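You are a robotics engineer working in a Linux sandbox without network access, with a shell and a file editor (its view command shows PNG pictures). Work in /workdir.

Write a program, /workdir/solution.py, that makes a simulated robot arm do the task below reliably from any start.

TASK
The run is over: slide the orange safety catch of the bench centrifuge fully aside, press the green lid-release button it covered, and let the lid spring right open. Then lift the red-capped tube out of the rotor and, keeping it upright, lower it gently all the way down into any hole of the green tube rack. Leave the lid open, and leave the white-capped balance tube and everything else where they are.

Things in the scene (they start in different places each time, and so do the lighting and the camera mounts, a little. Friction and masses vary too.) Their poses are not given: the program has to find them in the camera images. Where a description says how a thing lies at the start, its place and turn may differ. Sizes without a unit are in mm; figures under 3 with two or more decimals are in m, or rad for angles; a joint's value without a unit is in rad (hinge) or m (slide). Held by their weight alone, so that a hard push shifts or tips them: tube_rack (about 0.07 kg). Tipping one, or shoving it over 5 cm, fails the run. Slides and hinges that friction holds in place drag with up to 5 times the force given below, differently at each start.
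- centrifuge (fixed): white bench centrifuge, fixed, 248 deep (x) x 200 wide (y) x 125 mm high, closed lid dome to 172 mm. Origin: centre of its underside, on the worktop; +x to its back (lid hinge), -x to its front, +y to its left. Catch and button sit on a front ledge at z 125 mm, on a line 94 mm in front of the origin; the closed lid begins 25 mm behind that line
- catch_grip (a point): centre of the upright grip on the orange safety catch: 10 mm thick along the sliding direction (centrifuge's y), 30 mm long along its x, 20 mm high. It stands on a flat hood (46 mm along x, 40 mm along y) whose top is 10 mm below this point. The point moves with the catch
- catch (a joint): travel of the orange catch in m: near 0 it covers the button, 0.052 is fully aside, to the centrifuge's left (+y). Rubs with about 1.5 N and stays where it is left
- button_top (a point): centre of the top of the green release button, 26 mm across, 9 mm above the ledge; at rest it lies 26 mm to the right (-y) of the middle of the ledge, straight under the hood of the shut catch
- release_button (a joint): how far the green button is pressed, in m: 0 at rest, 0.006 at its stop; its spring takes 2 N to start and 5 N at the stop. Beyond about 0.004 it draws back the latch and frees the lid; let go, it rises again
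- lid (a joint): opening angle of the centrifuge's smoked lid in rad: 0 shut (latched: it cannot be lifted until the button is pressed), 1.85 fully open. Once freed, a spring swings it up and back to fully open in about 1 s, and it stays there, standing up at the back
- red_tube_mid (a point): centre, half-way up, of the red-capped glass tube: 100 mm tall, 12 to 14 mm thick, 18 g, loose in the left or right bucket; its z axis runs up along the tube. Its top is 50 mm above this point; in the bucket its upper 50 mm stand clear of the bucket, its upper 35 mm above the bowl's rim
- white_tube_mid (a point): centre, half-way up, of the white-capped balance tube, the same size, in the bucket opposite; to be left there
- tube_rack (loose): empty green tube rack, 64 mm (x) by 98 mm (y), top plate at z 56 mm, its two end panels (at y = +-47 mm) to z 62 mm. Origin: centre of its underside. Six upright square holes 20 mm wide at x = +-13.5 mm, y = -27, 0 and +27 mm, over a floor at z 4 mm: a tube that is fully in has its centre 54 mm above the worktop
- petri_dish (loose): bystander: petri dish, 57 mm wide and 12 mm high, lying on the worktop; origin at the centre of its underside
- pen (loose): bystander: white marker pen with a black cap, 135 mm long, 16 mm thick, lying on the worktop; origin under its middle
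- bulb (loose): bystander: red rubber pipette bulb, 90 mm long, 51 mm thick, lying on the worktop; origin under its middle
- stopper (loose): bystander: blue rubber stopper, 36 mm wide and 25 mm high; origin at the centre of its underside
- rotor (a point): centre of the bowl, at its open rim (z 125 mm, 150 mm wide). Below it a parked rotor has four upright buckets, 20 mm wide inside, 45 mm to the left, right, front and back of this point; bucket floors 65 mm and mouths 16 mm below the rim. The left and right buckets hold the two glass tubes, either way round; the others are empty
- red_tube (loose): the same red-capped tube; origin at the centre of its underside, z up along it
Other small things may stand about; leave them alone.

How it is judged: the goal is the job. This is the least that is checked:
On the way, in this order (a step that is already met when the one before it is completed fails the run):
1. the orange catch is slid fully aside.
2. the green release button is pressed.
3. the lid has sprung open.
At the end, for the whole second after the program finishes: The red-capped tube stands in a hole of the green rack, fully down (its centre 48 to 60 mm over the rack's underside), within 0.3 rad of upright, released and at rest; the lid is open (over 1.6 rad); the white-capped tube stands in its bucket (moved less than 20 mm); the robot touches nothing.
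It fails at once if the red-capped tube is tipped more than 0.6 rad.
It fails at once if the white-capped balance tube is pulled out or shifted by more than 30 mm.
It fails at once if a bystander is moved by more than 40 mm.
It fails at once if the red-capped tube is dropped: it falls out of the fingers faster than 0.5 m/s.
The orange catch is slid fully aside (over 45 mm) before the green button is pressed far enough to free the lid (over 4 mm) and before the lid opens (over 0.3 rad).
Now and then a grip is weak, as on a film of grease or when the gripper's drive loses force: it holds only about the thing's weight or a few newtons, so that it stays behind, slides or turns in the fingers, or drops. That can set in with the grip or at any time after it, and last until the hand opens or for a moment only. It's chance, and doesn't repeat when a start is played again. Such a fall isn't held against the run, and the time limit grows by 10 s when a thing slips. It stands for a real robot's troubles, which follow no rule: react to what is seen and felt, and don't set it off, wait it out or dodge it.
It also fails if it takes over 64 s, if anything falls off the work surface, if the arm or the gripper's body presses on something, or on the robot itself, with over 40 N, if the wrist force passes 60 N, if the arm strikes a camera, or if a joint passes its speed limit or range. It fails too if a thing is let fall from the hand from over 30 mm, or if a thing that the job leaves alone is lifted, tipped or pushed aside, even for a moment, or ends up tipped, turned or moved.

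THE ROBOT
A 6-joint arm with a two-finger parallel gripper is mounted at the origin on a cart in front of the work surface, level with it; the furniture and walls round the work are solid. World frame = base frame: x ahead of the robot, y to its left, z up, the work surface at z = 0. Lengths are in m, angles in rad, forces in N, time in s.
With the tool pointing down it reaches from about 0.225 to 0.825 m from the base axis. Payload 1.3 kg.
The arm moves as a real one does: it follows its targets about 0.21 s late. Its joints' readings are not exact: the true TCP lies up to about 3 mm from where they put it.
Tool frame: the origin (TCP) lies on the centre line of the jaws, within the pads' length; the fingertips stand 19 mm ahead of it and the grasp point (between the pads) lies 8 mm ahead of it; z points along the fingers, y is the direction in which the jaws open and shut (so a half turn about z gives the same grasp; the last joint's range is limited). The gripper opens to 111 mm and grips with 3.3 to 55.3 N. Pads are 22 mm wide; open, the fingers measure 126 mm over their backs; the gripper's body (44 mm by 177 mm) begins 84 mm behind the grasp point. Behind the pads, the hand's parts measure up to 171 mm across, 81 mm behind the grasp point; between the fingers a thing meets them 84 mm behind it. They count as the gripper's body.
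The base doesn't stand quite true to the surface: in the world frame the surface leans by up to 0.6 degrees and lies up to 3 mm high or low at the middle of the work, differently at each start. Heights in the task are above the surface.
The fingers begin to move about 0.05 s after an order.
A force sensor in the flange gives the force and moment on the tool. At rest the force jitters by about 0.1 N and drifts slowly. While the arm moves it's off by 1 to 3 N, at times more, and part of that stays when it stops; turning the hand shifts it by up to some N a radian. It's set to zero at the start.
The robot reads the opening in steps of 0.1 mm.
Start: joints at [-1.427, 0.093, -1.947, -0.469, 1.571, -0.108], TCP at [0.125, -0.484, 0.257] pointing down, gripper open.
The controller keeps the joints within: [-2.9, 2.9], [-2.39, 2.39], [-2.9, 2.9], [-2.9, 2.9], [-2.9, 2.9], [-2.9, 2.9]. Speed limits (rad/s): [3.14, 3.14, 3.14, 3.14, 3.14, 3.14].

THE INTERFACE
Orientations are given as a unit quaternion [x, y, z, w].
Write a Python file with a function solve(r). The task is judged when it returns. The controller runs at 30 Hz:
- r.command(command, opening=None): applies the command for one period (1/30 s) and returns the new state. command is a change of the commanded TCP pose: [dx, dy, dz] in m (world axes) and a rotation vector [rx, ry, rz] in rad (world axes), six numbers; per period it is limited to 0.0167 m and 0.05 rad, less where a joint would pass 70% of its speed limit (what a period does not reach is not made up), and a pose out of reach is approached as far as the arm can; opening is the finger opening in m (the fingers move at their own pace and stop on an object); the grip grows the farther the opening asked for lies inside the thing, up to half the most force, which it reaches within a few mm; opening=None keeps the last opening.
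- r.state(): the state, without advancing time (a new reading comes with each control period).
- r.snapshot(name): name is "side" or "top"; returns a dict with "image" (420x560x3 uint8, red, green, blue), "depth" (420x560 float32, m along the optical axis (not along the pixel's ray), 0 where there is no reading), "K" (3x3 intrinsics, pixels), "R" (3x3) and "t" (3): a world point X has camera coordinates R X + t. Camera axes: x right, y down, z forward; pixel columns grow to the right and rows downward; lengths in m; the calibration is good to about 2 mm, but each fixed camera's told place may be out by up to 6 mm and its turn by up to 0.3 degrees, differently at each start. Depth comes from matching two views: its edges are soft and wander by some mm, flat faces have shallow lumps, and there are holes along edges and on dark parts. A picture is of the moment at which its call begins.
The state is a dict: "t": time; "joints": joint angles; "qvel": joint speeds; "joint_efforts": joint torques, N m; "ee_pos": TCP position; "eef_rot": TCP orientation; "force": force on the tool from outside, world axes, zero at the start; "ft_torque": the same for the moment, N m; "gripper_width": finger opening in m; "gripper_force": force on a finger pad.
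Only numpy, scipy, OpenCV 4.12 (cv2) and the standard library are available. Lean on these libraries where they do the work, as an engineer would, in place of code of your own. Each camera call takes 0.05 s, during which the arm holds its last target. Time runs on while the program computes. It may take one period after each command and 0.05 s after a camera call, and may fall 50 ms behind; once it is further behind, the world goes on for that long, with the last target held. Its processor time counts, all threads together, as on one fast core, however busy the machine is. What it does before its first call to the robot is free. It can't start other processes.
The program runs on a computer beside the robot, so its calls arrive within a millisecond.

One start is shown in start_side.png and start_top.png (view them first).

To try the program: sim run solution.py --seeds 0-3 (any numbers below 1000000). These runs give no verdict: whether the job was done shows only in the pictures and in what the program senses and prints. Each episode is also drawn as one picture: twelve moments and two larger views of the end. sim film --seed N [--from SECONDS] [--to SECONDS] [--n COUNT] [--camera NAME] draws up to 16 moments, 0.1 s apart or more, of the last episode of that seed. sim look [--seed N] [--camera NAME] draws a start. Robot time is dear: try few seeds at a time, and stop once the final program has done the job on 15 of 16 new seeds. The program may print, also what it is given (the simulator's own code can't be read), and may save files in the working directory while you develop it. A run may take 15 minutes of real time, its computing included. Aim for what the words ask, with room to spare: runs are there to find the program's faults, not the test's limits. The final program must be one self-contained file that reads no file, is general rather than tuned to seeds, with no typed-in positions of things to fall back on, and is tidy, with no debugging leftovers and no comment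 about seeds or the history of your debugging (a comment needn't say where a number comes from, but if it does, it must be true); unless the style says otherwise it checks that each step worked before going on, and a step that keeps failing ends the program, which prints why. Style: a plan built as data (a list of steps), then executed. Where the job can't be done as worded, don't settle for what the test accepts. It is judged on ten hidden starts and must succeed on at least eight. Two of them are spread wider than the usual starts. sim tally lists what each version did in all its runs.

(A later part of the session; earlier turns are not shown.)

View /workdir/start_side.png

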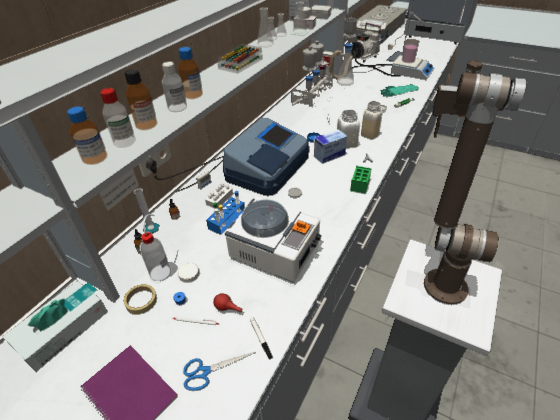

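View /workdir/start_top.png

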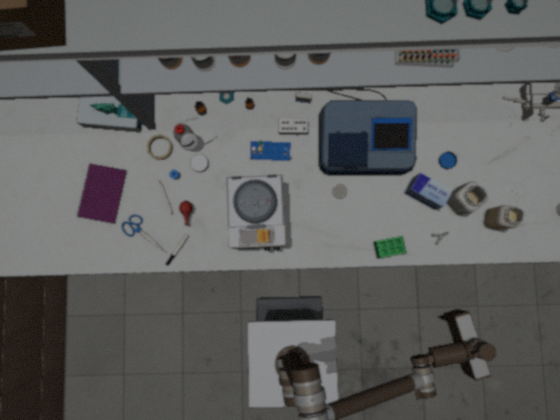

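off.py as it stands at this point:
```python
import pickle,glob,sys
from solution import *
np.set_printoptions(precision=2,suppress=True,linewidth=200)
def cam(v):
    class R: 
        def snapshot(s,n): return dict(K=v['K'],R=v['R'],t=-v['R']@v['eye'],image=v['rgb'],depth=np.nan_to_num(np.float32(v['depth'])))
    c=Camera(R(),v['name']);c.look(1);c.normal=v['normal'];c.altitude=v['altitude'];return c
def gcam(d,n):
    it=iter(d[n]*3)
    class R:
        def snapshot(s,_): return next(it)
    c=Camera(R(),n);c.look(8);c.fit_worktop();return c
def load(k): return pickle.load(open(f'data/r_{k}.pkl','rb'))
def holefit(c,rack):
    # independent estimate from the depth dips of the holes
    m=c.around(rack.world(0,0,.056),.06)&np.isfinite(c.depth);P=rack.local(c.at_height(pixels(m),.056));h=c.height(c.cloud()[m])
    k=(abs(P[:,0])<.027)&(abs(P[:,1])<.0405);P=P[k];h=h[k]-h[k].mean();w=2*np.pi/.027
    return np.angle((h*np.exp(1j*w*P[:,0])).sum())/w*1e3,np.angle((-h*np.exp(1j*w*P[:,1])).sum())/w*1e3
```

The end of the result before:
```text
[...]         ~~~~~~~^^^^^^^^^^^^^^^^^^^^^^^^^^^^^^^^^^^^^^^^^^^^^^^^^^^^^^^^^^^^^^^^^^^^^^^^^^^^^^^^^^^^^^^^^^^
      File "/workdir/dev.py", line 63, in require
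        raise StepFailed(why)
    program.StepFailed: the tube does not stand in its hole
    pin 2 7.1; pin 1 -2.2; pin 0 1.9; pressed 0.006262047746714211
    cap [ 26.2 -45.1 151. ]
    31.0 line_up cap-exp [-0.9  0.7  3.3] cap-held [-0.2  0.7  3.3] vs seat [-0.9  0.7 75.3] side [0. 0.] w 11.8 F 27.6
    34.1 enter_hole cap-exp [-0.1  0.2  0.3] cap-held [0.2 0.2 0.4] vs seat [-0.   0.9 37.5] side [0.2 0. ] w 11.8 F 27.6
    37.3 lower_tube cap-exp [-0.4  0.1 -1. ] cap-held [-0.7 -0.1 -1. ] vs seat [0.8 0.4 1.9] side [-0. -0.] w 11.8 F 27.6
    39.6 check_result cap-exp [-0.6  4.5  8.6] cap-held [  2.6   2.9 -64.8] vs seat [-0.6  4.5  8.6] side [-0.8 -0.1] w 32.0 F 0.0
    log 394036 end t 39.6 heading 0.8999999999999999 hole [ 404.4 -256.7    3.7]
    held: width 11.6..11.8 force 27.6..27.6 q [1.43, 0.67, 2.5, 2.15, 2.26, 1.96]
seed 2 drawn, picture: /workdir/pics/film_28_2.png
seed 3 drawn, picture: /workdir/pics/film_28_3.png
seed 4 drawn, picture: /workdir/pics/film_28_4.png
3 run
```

```bash
cd /workdir; cat > v5.py <<'E'
from off import *
rows=[]
for k in sys.argv[1:]:
  V,L=load(k)
  for n in('top','side'):
    row=[]
    for v in [v for v in V if v['name']==n and v['hole'] is not None and 'grasp' not in v['step'] and 'find' not in v['step']][-6:]:
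        c=cam(v);cx,cy=c.project(v['hole']+[0,0,.1]).astype(int);h=14 if n=='top' else 27
        row.append(cv2.resize(np.uint8(np.clip(v['rgb'][cy-h:cy+h,cx-22:cx+22]*(1.5 if n=='top' else 1.),0,255)),None,fx=7,fy=7,interpolation=cv2.INTER_NEAREST))
    rows.append(np.hstack(row))
w=max(r.shape[1] for r in rows)
cv2.imwrite('a.png',np.vstack([np.pad(r,((0,0),(0,w-r.shape[1]),(0,0))) for r in rows])[...,::-1])
E
python3 v5.py 365325 366762 394036; cat > l2.py <<'E'
from off import *
V,L=load(sys.argv[1]);h=V[-1]['hole']
for i,(n,p,s) in enumerate(L):
    if n in sys.argv[3:] and i%int(sys.argv[2])==0: print(n,round(s['t'],2),(s['ee_pos']-h)*1e3,(p-s['ee_pos'])*1e3,s['force'],round(s['gripper_width']*1e3,1),round(s['gripper_force'],1))
E
python3 l2.py 394036 3 lower_tube release_tube
```

View /workdir/a.png

```text
lower_tube 34.23 [ -6.21  -8.48 114.88] [-0.05 -0.6  -0.06] [ 5.19 -0.    0.38] 11.8 27.6
lower_tube 34.33 [ -6.21  -8.48 114.87] [-0.05 -0.6  -1.37] [ 5.07 -0.03  0.36] 11.8 27.6
lower_tube 34.43 [ -6.15  -8.56 114.4 ] [-0.1  -0.52 -2.89] [ 4.42  0.19 -0.06] 11.8 27.6
lower_tube 34.53 [ -6.2   -8.49 113.  ] [-0.05 -0.59 -3.46] [ 4.65  0.   -0.09] 11.8 27.6
lower_tube 34.63 [ -6.21  -8.46 111.24] [-0.04 -0.61 -3.69] [4.83 0.1  0.8 ] 11.8 27.6
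lower_tube 34.73 [ -6.22  -8.46 109.34] [-0.03 -0.62 -3.77] [ 4.56  0.49 -0.32] 11.8 27.6
lower_tube 34.83 [ -6.22  -8.46 107.39] [-0.04 -0.61 -3.81] [ 4.65  0.53 -0.84] 11.8 27.6
lower_tube 34.93 [ -6.22  -8.47 105.43] [-0.04 -0.6  -3.83] [4.97 0.01 0.02] 11.8 27.6
lower_tube 35.03 [ -6.21  -8.48 103.46] [-0.04 -0.6  -3.84] [5.4  0.27 0.31] 11.8 27.6
lower_tube 35.13 [ -6.21  -8.48 101.49] [-0.04 -0.6  -3.85] [4.23 0.55 0.09] 11.8 27.6
lower_tube 35.23 [-6.21 -8.48 99.51] [-0.05 -0.6  -3.85] [ 4.83 -0.04  0.01] 11.8 27.6
lower_tube 35.33 [-6.21 -8.48 97.53] [-0.05 -0.59 -3.86] [ 5.37 -0.17 -0.74] 11.8 27.6
lower_tube 35.43 [-6.2  -8.48 95.55] [-0.05 -0.59 -3.86] [ 4.69 -0.11 -0.78] 11.8 27.6
lower_tube 35.53 [-6.21 -8.49 93.57] [-0.05 -0.59 -3.86] [ 4.1   0.33 -0.34] 11.8 27.6
lower_tube 35.63 [-6.2  -8.49 91.58] [-0.05 -0.59 -3.86] [4.69 0.42 0.37] 11.8 27.6
lower_tube 35.73 [-6.2  -8.49 89.6 ] [-0.05 -0.59 -3.86] [4.95 0.57 0.15] 11.8 27.6
lower_tube 35.83 [-6.23 -8.47 87.65] [-0.02 -0.61 -2.6 ] [4.42 0.83 0.34] 11.8 27.6
lower_tube 35.93 [-6.24 -8.44 86.2 ] [-0.02 -0.63 -1.86] [ 4.69  0.33 -0.1 ] 11.8 27.6
lower_tube 36.03 [-6.21 -8.47 85.22] [-0.04 -0.6  -1.58] [ 5.65  0.74 -0.3 ] 11.8 27.6
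lower_tube 36.13 [-6.2  -8.49 84.42] [-0.05 -0.59 -1.48] [ 5.08  1.04 -0.2 ] 11.8 27.6
lower_tube 36.23 [-6.2  -8.49 83.67] [-0.05 -0.59 -1.43] [ 5.56  1.1  -0.89] 11.8 27.6
lower_tube 36.33 [-6.21 -8.49 82.96] [-0.05 -0.59 -1.41] [ 5.23  0.74 -0.15] 11.8 27.6
lower_tube 36.43 [-6.21 -8.48 82.24] [-0.04 -0.59 -1.4 ] [ 5.37  0.29 -0.26] 11.8 27.6
lower_tube 36.53 [-6.21 -8.48 81.54] [-0.04 -0.6  -1.4 ] [ 4.77  0.54 -0.09] 11.8 27.6
lower_tube 36.63 [-6.17 -8.46 80.87] [-0.08 -0.62 -1.43] [4.89 0.1  0.62] 11.8 27.6
lower_tube 36.73 [-5.66 -8.72 80.81] [-0.6  -0.35 -2.07] [ 4.98 -0.1   0.77] 11.8 27.6
lower_tube 36.83 [-5.15 -8.82 80.74] [-1.1  -0.25  0.52] [4.3  0.21 3.34] 11.6 27.6
lower_tube 36.93 [-5.03 -8.84 80.73] [-1.22 -0.24  0.53] [4.5  0.53 3.38] 11.6 27.6
lower_tube 37.03 [-5.08 -8.78 80.72] [-1.18 -0.3   0.54] [4.83 0.61 4.13] 11.6 27.6
release_tube 37.38 [-8.78 -8.57 77.16] [ 2.52 -0.51  4.1 ] [ 3.55 -0.93 -1.14] 15.2 0.0
release_tube 37.48 [-8.5  -7.74 77.56] [ 2.24 -1.33  3.7 ] [ 6.18 -0.44  0.44] 28.0 0.0
release_tube 37.58 [-8.91 -7.67 77.5 ] [ 2.66 -1.4   3.77] [ 5.39  0.42 -1.03] 31.4 0.0
release_tube 37.68 [-8.97 -7.75 78.03] [ 2.72 -1.32  3.23] [ 5.08  0.7  -1.04] 31.9 0.0
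release_tube 37.78 [-8.85 -7.93 78.56] [ 2.6  -1.15  2.7 ] [ 4.9   0.14 -1.13] 32.0 0.0
release_tube 37.88 [-8.8  -8.01 78.82] [ 2.55 -1.07  3.17] [ 5.01  0.07 -1.36] 32.0 0.0
release_tube 37.98 [-8.48 -7.92 79.53] [ 2.22 -1.15  6.6 ] [ 4.2   0.19 -0.79] 32.0 0.0
release_tube 38.08 [-8.37 -7.1  81.65] [ 2.12 -1.97 13.1 ] [ 5.36 -0.16 -0.84] 32.0 0.0
release_tube 38.18 [-8.94 -5.75 86.22] [ 2.68 -3.32 20.8 ] [ 4.38 -0.43 -1.33] 32.0 0.0
release_tube 38.28 [-8.13 -6.47 95.78] [ 1.88 -2.61 25.15] [ 4.34  0.03 -0.57] 32.0 0.0
release_tube 38.38 [ -7.91  -6.78 107.53] [ 1.66 -2.3  26.49] [ 5.79 -0.29 -1.26] 32.0 0.0
release_tube 38.48 [ -7.77  -6.95 120.25] [ 1.51 -2.13 23.77] [ 4.24  0.71 -1.16] 32.0 0.0
release_tube 38.58 [ -7.66  -7.06 132.  ] [ 1.41 -2.02 17.64] [ 5.1  -0.68 -0.49] 32.0 0.0
release_tube 38.68 [ -7.54  -7.08 140.98] [ 1.29 -2.   10.25] [ 4.2   0.41 -1.19] 32.0 0.0
release_tube 38.78 [ -7.11  -7.49 146.63] [ 0.85 -1.58  4.64] [ 4.77  1.14 -1.94] 32.0 0.0
release_tube 38.88 [ -6.88  -7.73 149.1 ] [ 0.63 -1.35  2.17] [ 4.05  0.55 -2.35] 32.0 0.0
release_tube 38.98 [ -6.7   -7.89 150.1 ] [ 0.45 -1.19  1.17] [ 4.56  0.13 -1.49] 32.0 0.0
release_tube 39.08 [ -6.53  -8.05 150.58] [ 0.28 -1.02  0.68] [ 5.2   0.66 -0.4 ] 32.0 0.0
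release_tube 39.18 [ -6.41  -8.18 150.85] [ 0.16 -0.9   0.41] [ 4.91  0.72 -0.59] 32.0 0.0
release_tube 39.28 [ -6.33  -8.27 151.02] [ 0.08 -0.81  0.25] [ 4.93  0.58 -0.76] 32.0 0.0
```

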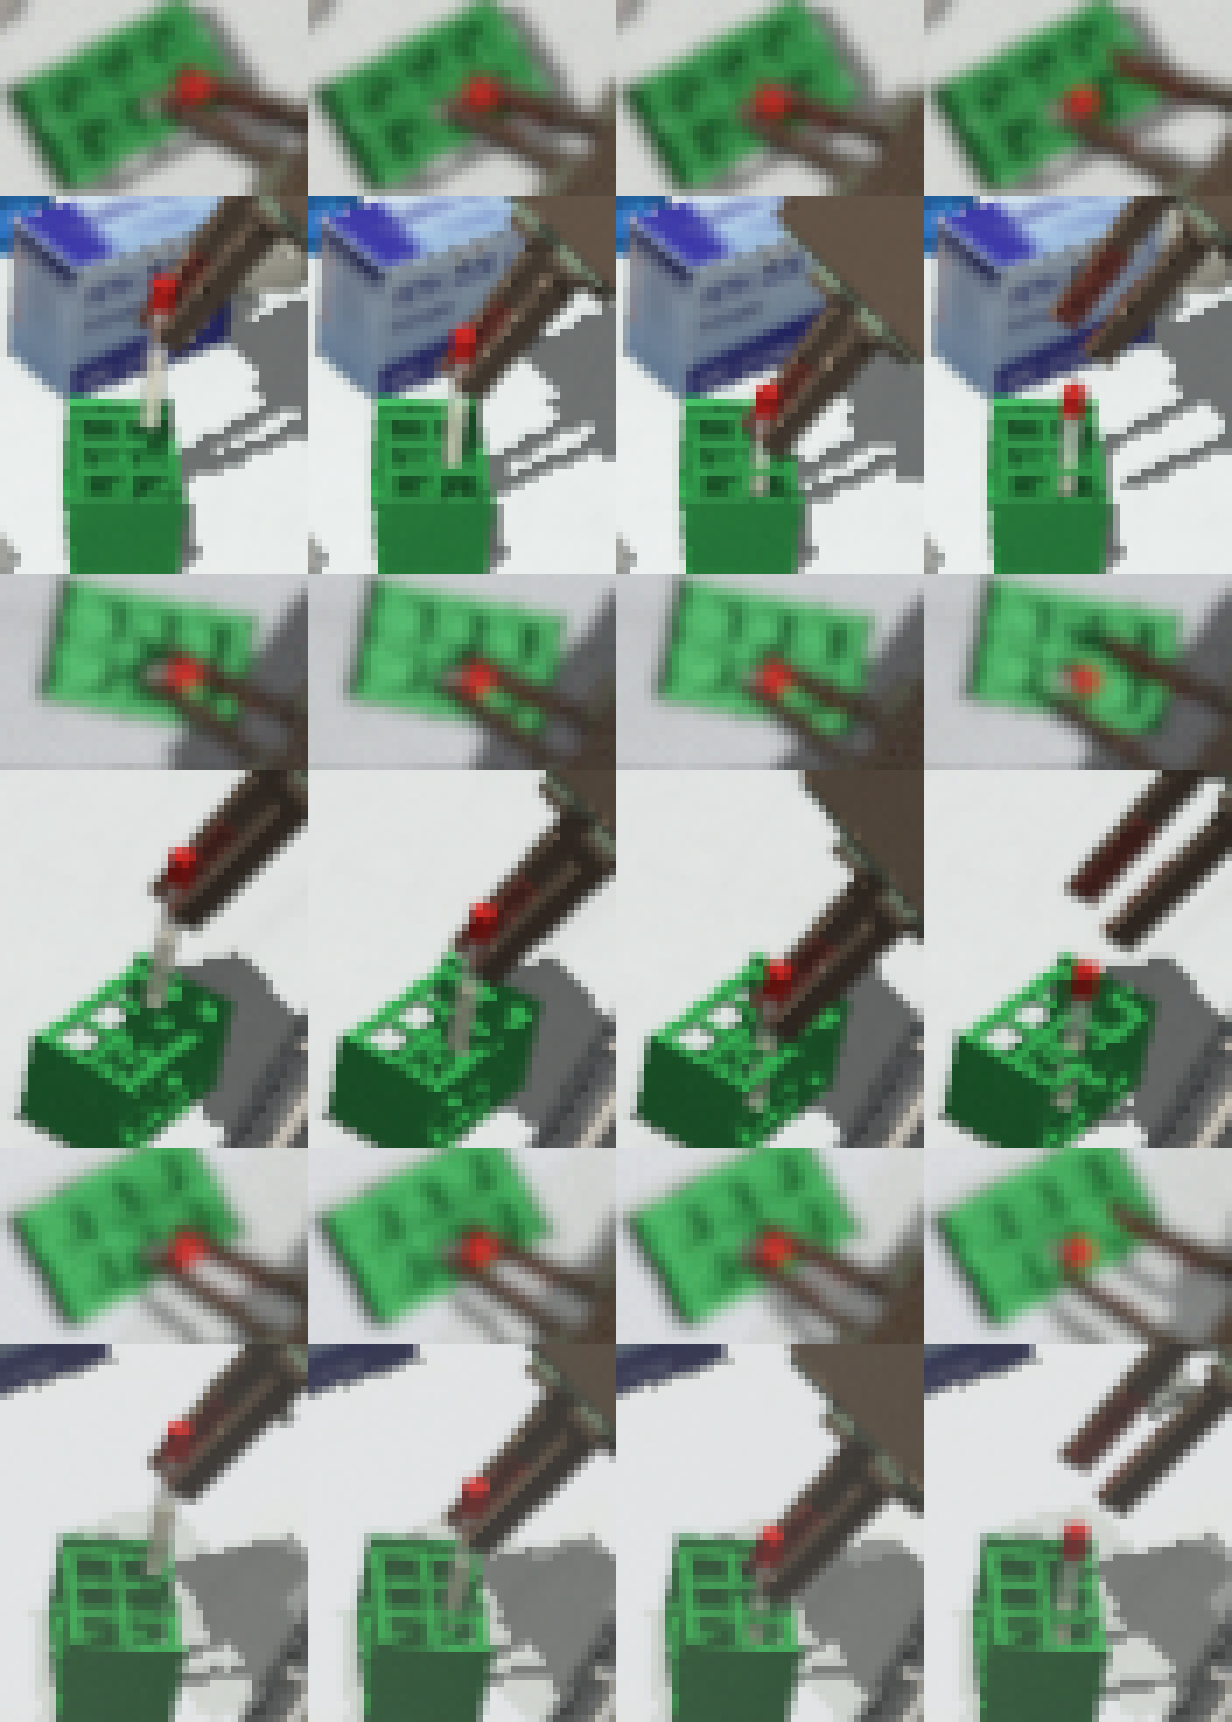

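```bash
cd /workdir; cat > t5.py <<'E'
from off import *
from scipy.ndimage import map_coordinates
rows=[]
for k in(365325,366762,394036):
    V,L=load(k);g=lambda st,n:[v for v in V if v['step']==st and v['name']==n][0]
    v=g('line_up','top');T=cam(v);S=cam(g('line_up','side'));B=cam(g('grasp_tube','side'))
    c=find_cap(T,S,v['hole']+[0,0,.168],.03);S.eye+=c-S.on_plane(cap_pixel(S,c,.03),c,S.R[2])[0]
    for st in('line_up','enter_hole','lower_tube','check_result'):
        t=cam(g(st,'top'));e=v['hole']+[0,0,dict(line_up=.168,enter_hole=.133).get(st,.096)];u,w=np.round(cap_pixel(t,e,.03)).astype(int);print(st,'depth z err %.0f'%(1e3*(np.nanmax(t.cloud()[w-1:w+2,u-1:u+2,2])-e[2])),end=' ')
    ah=turn(v['heading']).apply([1,0,0]);th=np.arange(-.4,.4,.005);d=np.linspace(.05,.085,15)
    P=c+d[None,:,None]*(np.sin(th)[:,None,None]*ah-np.cos(th)[:,None,None]*UP);uv=S.project(P);z=(P-S.eye)@S.R[2]
    f=lambda D:map_coordinates(D,[uv[...,1],uv[...,0]],order=1)
    sc=np.nanmean(np.clip((f(B.depth)-f(S.depth))/np.maximum(f(B.depth)-z,.02),0,1),1)
    w=np.clip(sc-sc.max()/2,0,None);print('\n',k,sc.max(),th[sc.argmax()],np.average(th,weights=w),sc[::8])
    cx,cy=S.project(c).astype(int);sl=np.s_[cy-10:cy+35,cx-22:cx+22]
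    D=cv2.applyColorMap(np.uint8(np.clip(np.nan_to_num(B.depth-S.depth)/.15*255,0,255)),cv2.COLORMAP_TURBO);D[np.isnan(S.depth)]=0
    rows.append(cv2.resize(np.vstack([np.uint8(S.rgb[sl][...,::-1]*255),D[sl]]),None,fx=8,fy=8,interpolation=cv2.INTER_NEAREST))
cv2.imwrite('a.png',np.hstack(rows))
E
python3 t5.py; python3 l2.py 365325 3 grasp_tube lift_tube | tail -42 | head -32
```

View /workdir/a.png

```text
line_up depth z err -0 enter_hole depth z err 7 lower_tube depth z err 7 check_result depth z err 23 
 365325 nan 0.03000000000000036 nan [0.03 0.06 0.07 0.09 0.19 0.36 0.49 0.67 0.89 0.92 0.89  nan  nan  nan 0.06 0.03 0.03 0.02 0.02 0.03]
line_up depth z err 3 enter_hole depth z err 5 lower_tube depth z err 5 check_result depth z err -5 grasp_tube 22.23 [ 77.67 452.07 197.45] [  0.63  -2.68 -15.05] [-0.74  0.36  1.28] 32.0 0.0
grasp_tube 22.33 [ 78.29 453.47 190.82] [  0.02  -4.09 -20.51] [-0.39  0.39  1.2 ] 32.0 0.0
grasp_tube 22.43 [ 79.   454.88 181.48] [ -0.69  -5.49 -21.68] [-1.66  0.79  0.85] 32.0 0.0
grasp_tube 22.53 [ 79.92 453.56 171.27] [ -1.61  -4.17 -17.93] [-0.25  0.57  0.56] 32.0 0.0
grasp_tube 22.63 [ 80.04 453.03 162.44] [ -1.73  -3.64 -11.05] [-0.86  1.34  1.34] 32.0 0.0
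grasp_tube 22.73 [ 79.43 452.08 156.22] [-1.12 -2.69 -4.87] [-1.2   1.31  1.23] 32.0 0.0
grasp_tube 22.83 [ 79.1  451.31 153.59] [-0.79 -1.92 -2.24] [-1.65  1.78  0.51] 32.0 0.0
grasp_tube 22.93 [ 78.89 450.84 152.53] [-0.58 -1.45 -1.17] [-0.55  1.26  1.23] 32.0 0.0
grasp_tube 23.03 [ 78.74 450.57 152.05] [-0.43 -1.18 -1.36] [-0.6   1.52  1.32] 32.0 0.0
grasp_tube 23.13 [ 78.68 450.46 151.67] [-0.37 -1.07 -2.98] [-1.24  1.22  1.89] 32.0 0.0
grasp_tube 23.23 [ 78.58 450.41 150.31] [-0.27 -1.02 -3.62] [-0.66  1.74  1.38] 32.0 0.0
grasp_tube 23.33 [ 78.51 450.4  148.5 ] [-0.21 -1.01 -3.82] [-0.8   1.72  1.35] 32.0 0.0
grasp_tube 23.43 [ 78.47 450.39 146.54] [-0.16 -1.   -3.85] [-0.9   0.8   0.87] 32.0 0.0
grasp_tube 23.53 [ 78.41 450.37 144.51] [-0.11 -0.98 -3.15] [-0.5   1.03  1.21] 32.0 0.0
grasp_tube 23.63 [ 78.33 450.35 142.62] [-0.02 -0.97 -1.26] [-1.03  1.48  0.69] 32.0 0.0
grasp_tube 23.73 [ 78.32 450.36 141.8 ] [-0.01 -0.97 -0.44] [-0.73  1.24  0.87] 32.0 0.0
grasp_tube 23.83 [ 78.32 450.36 141.49] [-0.01 -0.97 -0.13] [-1.05  0.93  1.43] 32.0 0.0
grasp_tube 23.93 [ 78.32 450.35 141.38] [-0.01 -0.97 -0.03] [-1.22  0.92  1.47] 24.4 0.0
grasp_tube 24.03 [ 78.32 450.35 141.34] [-0.01 -0.97  0.02] [-1.11  1.41  1.53] 17.1 0.0
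grasp_tube 24.13 [ 78.32 450.36 141.31] [-0.01 -0.97  0.04] [-1.03  1.21  1.76] 16.1 0.0
grasp_tube 24.23 [ 78.31 450.35 141.3 ] [-0.01 -0.97  0.06] [-0.61  1.13  1.72] 15.9 0.0
grasp_tube 24.33 [ 78.32 450.36 141.29] [-0.01 -0.97  0.06] [-0.89  1.1   1.79] 11.8 27.6
grasp_tube 24.43 [ 78.31 450.38 141.28] [-0.   -0.99  0.07] [-0.91  0.94  1.56] 11.8 27.6
grasp_tube 24.53 [ 78.31 450.38 141.28] [-0.   -0.99  0.07] [-0.91  0.95  1.72] 11.8 27.6
lift_tube 24.63 [ 78.31 450.38 141.28] [-0.   -0.99  0.08] [-1.    1.09  1.64] 11.8 27.6
lift_tube 24.73 [ 78.31 450.38 141.28] [-0.   -0.99  0.76] [-0.88  0.65  1.43] 11.8 27.6
lift_tube 24.83 [ 78.31 450.38 141.28] [-0.   -0.99  3.39] [-0.72  0.8   1.64] 11.8 27.6
lift_tube 24.93 [ 78.32 450.37 141.27] [-0.01 -0.98  8.75] [-1.16  0.88  2.3 ] 11.8 27.6
lift_tube 25.03 [ 77.89 450.34 141.63] [ 0.42 -0.95 16.62] [-0.88  1.24 -0.74] 11.8 27.6
lift_tube 25.13 [ 78.16 450.35 148.33] [ 0.15 -0.96 20.84] [-0.29  0.93 -0.34] 11.8 27.6
lift_tube 25.23 [ 78.19 450.37 157.96] [ 0.11 -0.98 24.22] [-0.38  1.25 -0.19] 11.8 27.6
lift_tube 25.33 [ 77.88 450.36 169.5 ] [ 0.42 -0.97 26.96] [-0.86  0.84 -0.69] 11.8 27.6
/workdir/t5.py:13: RuntimeWarning: Mean of empty slice
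  sc=np.nanmean(np.clip((f(B.depth)-f(S.depth))/np.maximum(f(B.depth)-z,.02),0,1),1)
Traceback (most recent call last):
  File "/workdir/t5.py", line 14, in <module>
    w=np.clip(sc-sc.max()/2,0,None);print('\n',k,sc.max(),th[sc.argmax()],np.average(th,weights=w),sc[::8])
                                                                          ~~~~~~~~~~^^^^^^^^^^^^^^
ZeroDivisionError: Weights sum to zero, can't be normalized
```

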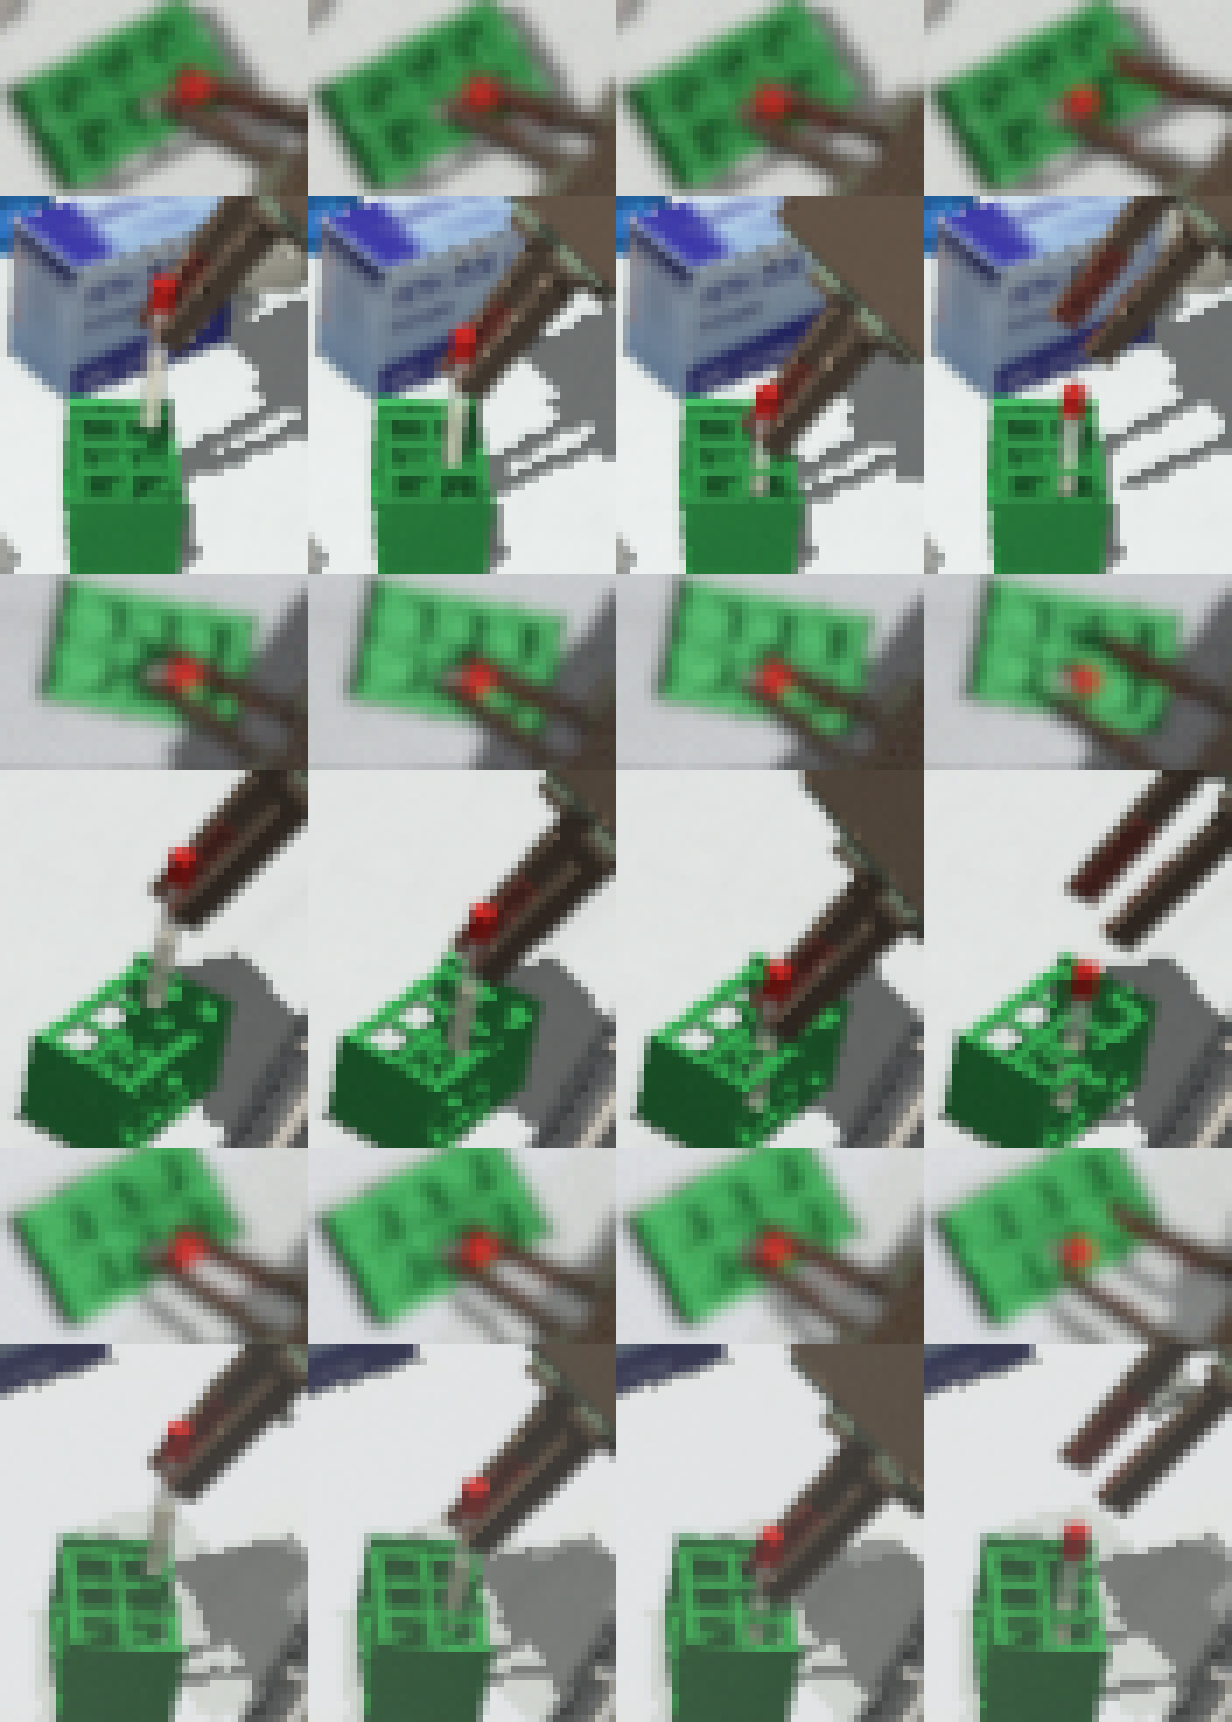

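```bash
cd /workdir; cat > t5.py <<'E'
from off import *
rows=[]
for k in(365325,366762,394036):
    V,L=load(k);g=lambda st,n:[v for v in V if v['step']==st and v['name']==n][0]
    v=g('line_up','top');T=cam(v);S=cam(g('line_up','side'));B=cam(g('survey','side'))
    c=find_cap(T,S,v['hole']+[0,0,.168],.03);S.eye+=c-S.on_plane(cap_pixel(S,c,.03),c,S.R[2])[0]
    F=Frame(c,v['heading']);m=S.around(c-.06*UP,.06)
    P=S.on_plane(pixels(m),c,F.axes[1]);z=(P-S.eye)@S.R[2];x,_,dz=F.local(P).T
    sh=np.nan_to_num((B.depth[m]-S.depth[m])/np.maximum(B.depth[m]-z,.02));a=np.arctan2(x,-dz);r=np.hypot(x,dz)
    w=(np.clip(sh,.4,.8)-.4)*(r>.055)*(r<.088)*(abs(a)<.45)
    print(k,w.sum()/.4,np.average(a,weights=w),np.isnan(B.depth[m]).sum(),np.isnan(S.depth[m]).sum())
    cx,cy=S.project(c).astype(int);sl=np.s_[cy-10:cy+35,cx-22:cx+22]
    D=cv2.applyColorMap(np.uint8(np.clip(np.nan_to_num(B.depth-S.depth)/.15*255,0,255)),cv2.COLORMAP_TURBO);D[np.isnan(S.depth)]=0
    W=np.zeros_like(D);W[m]=(w/.4*255)[:,None]
    rows.append(cv2.resize(np.vstack([np.uint8(S.rgb[sl][...,::-1]*255),D[sl],W[sl]]),None,fx=7,fy=7,interpolation=cv2.INTER_NEAREST))
cv2.imwrite('c.png',np.hstack(rows))
E
python3 t5.py
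```

View /workdir/c.png

```text
365325 11.306058329752792 -0.038753148044474786 4 52
366762 24.288499990547326 0.0074722690682741295 2 27
394036 18.205744044197292 -0.014917433508311467 0 30
```

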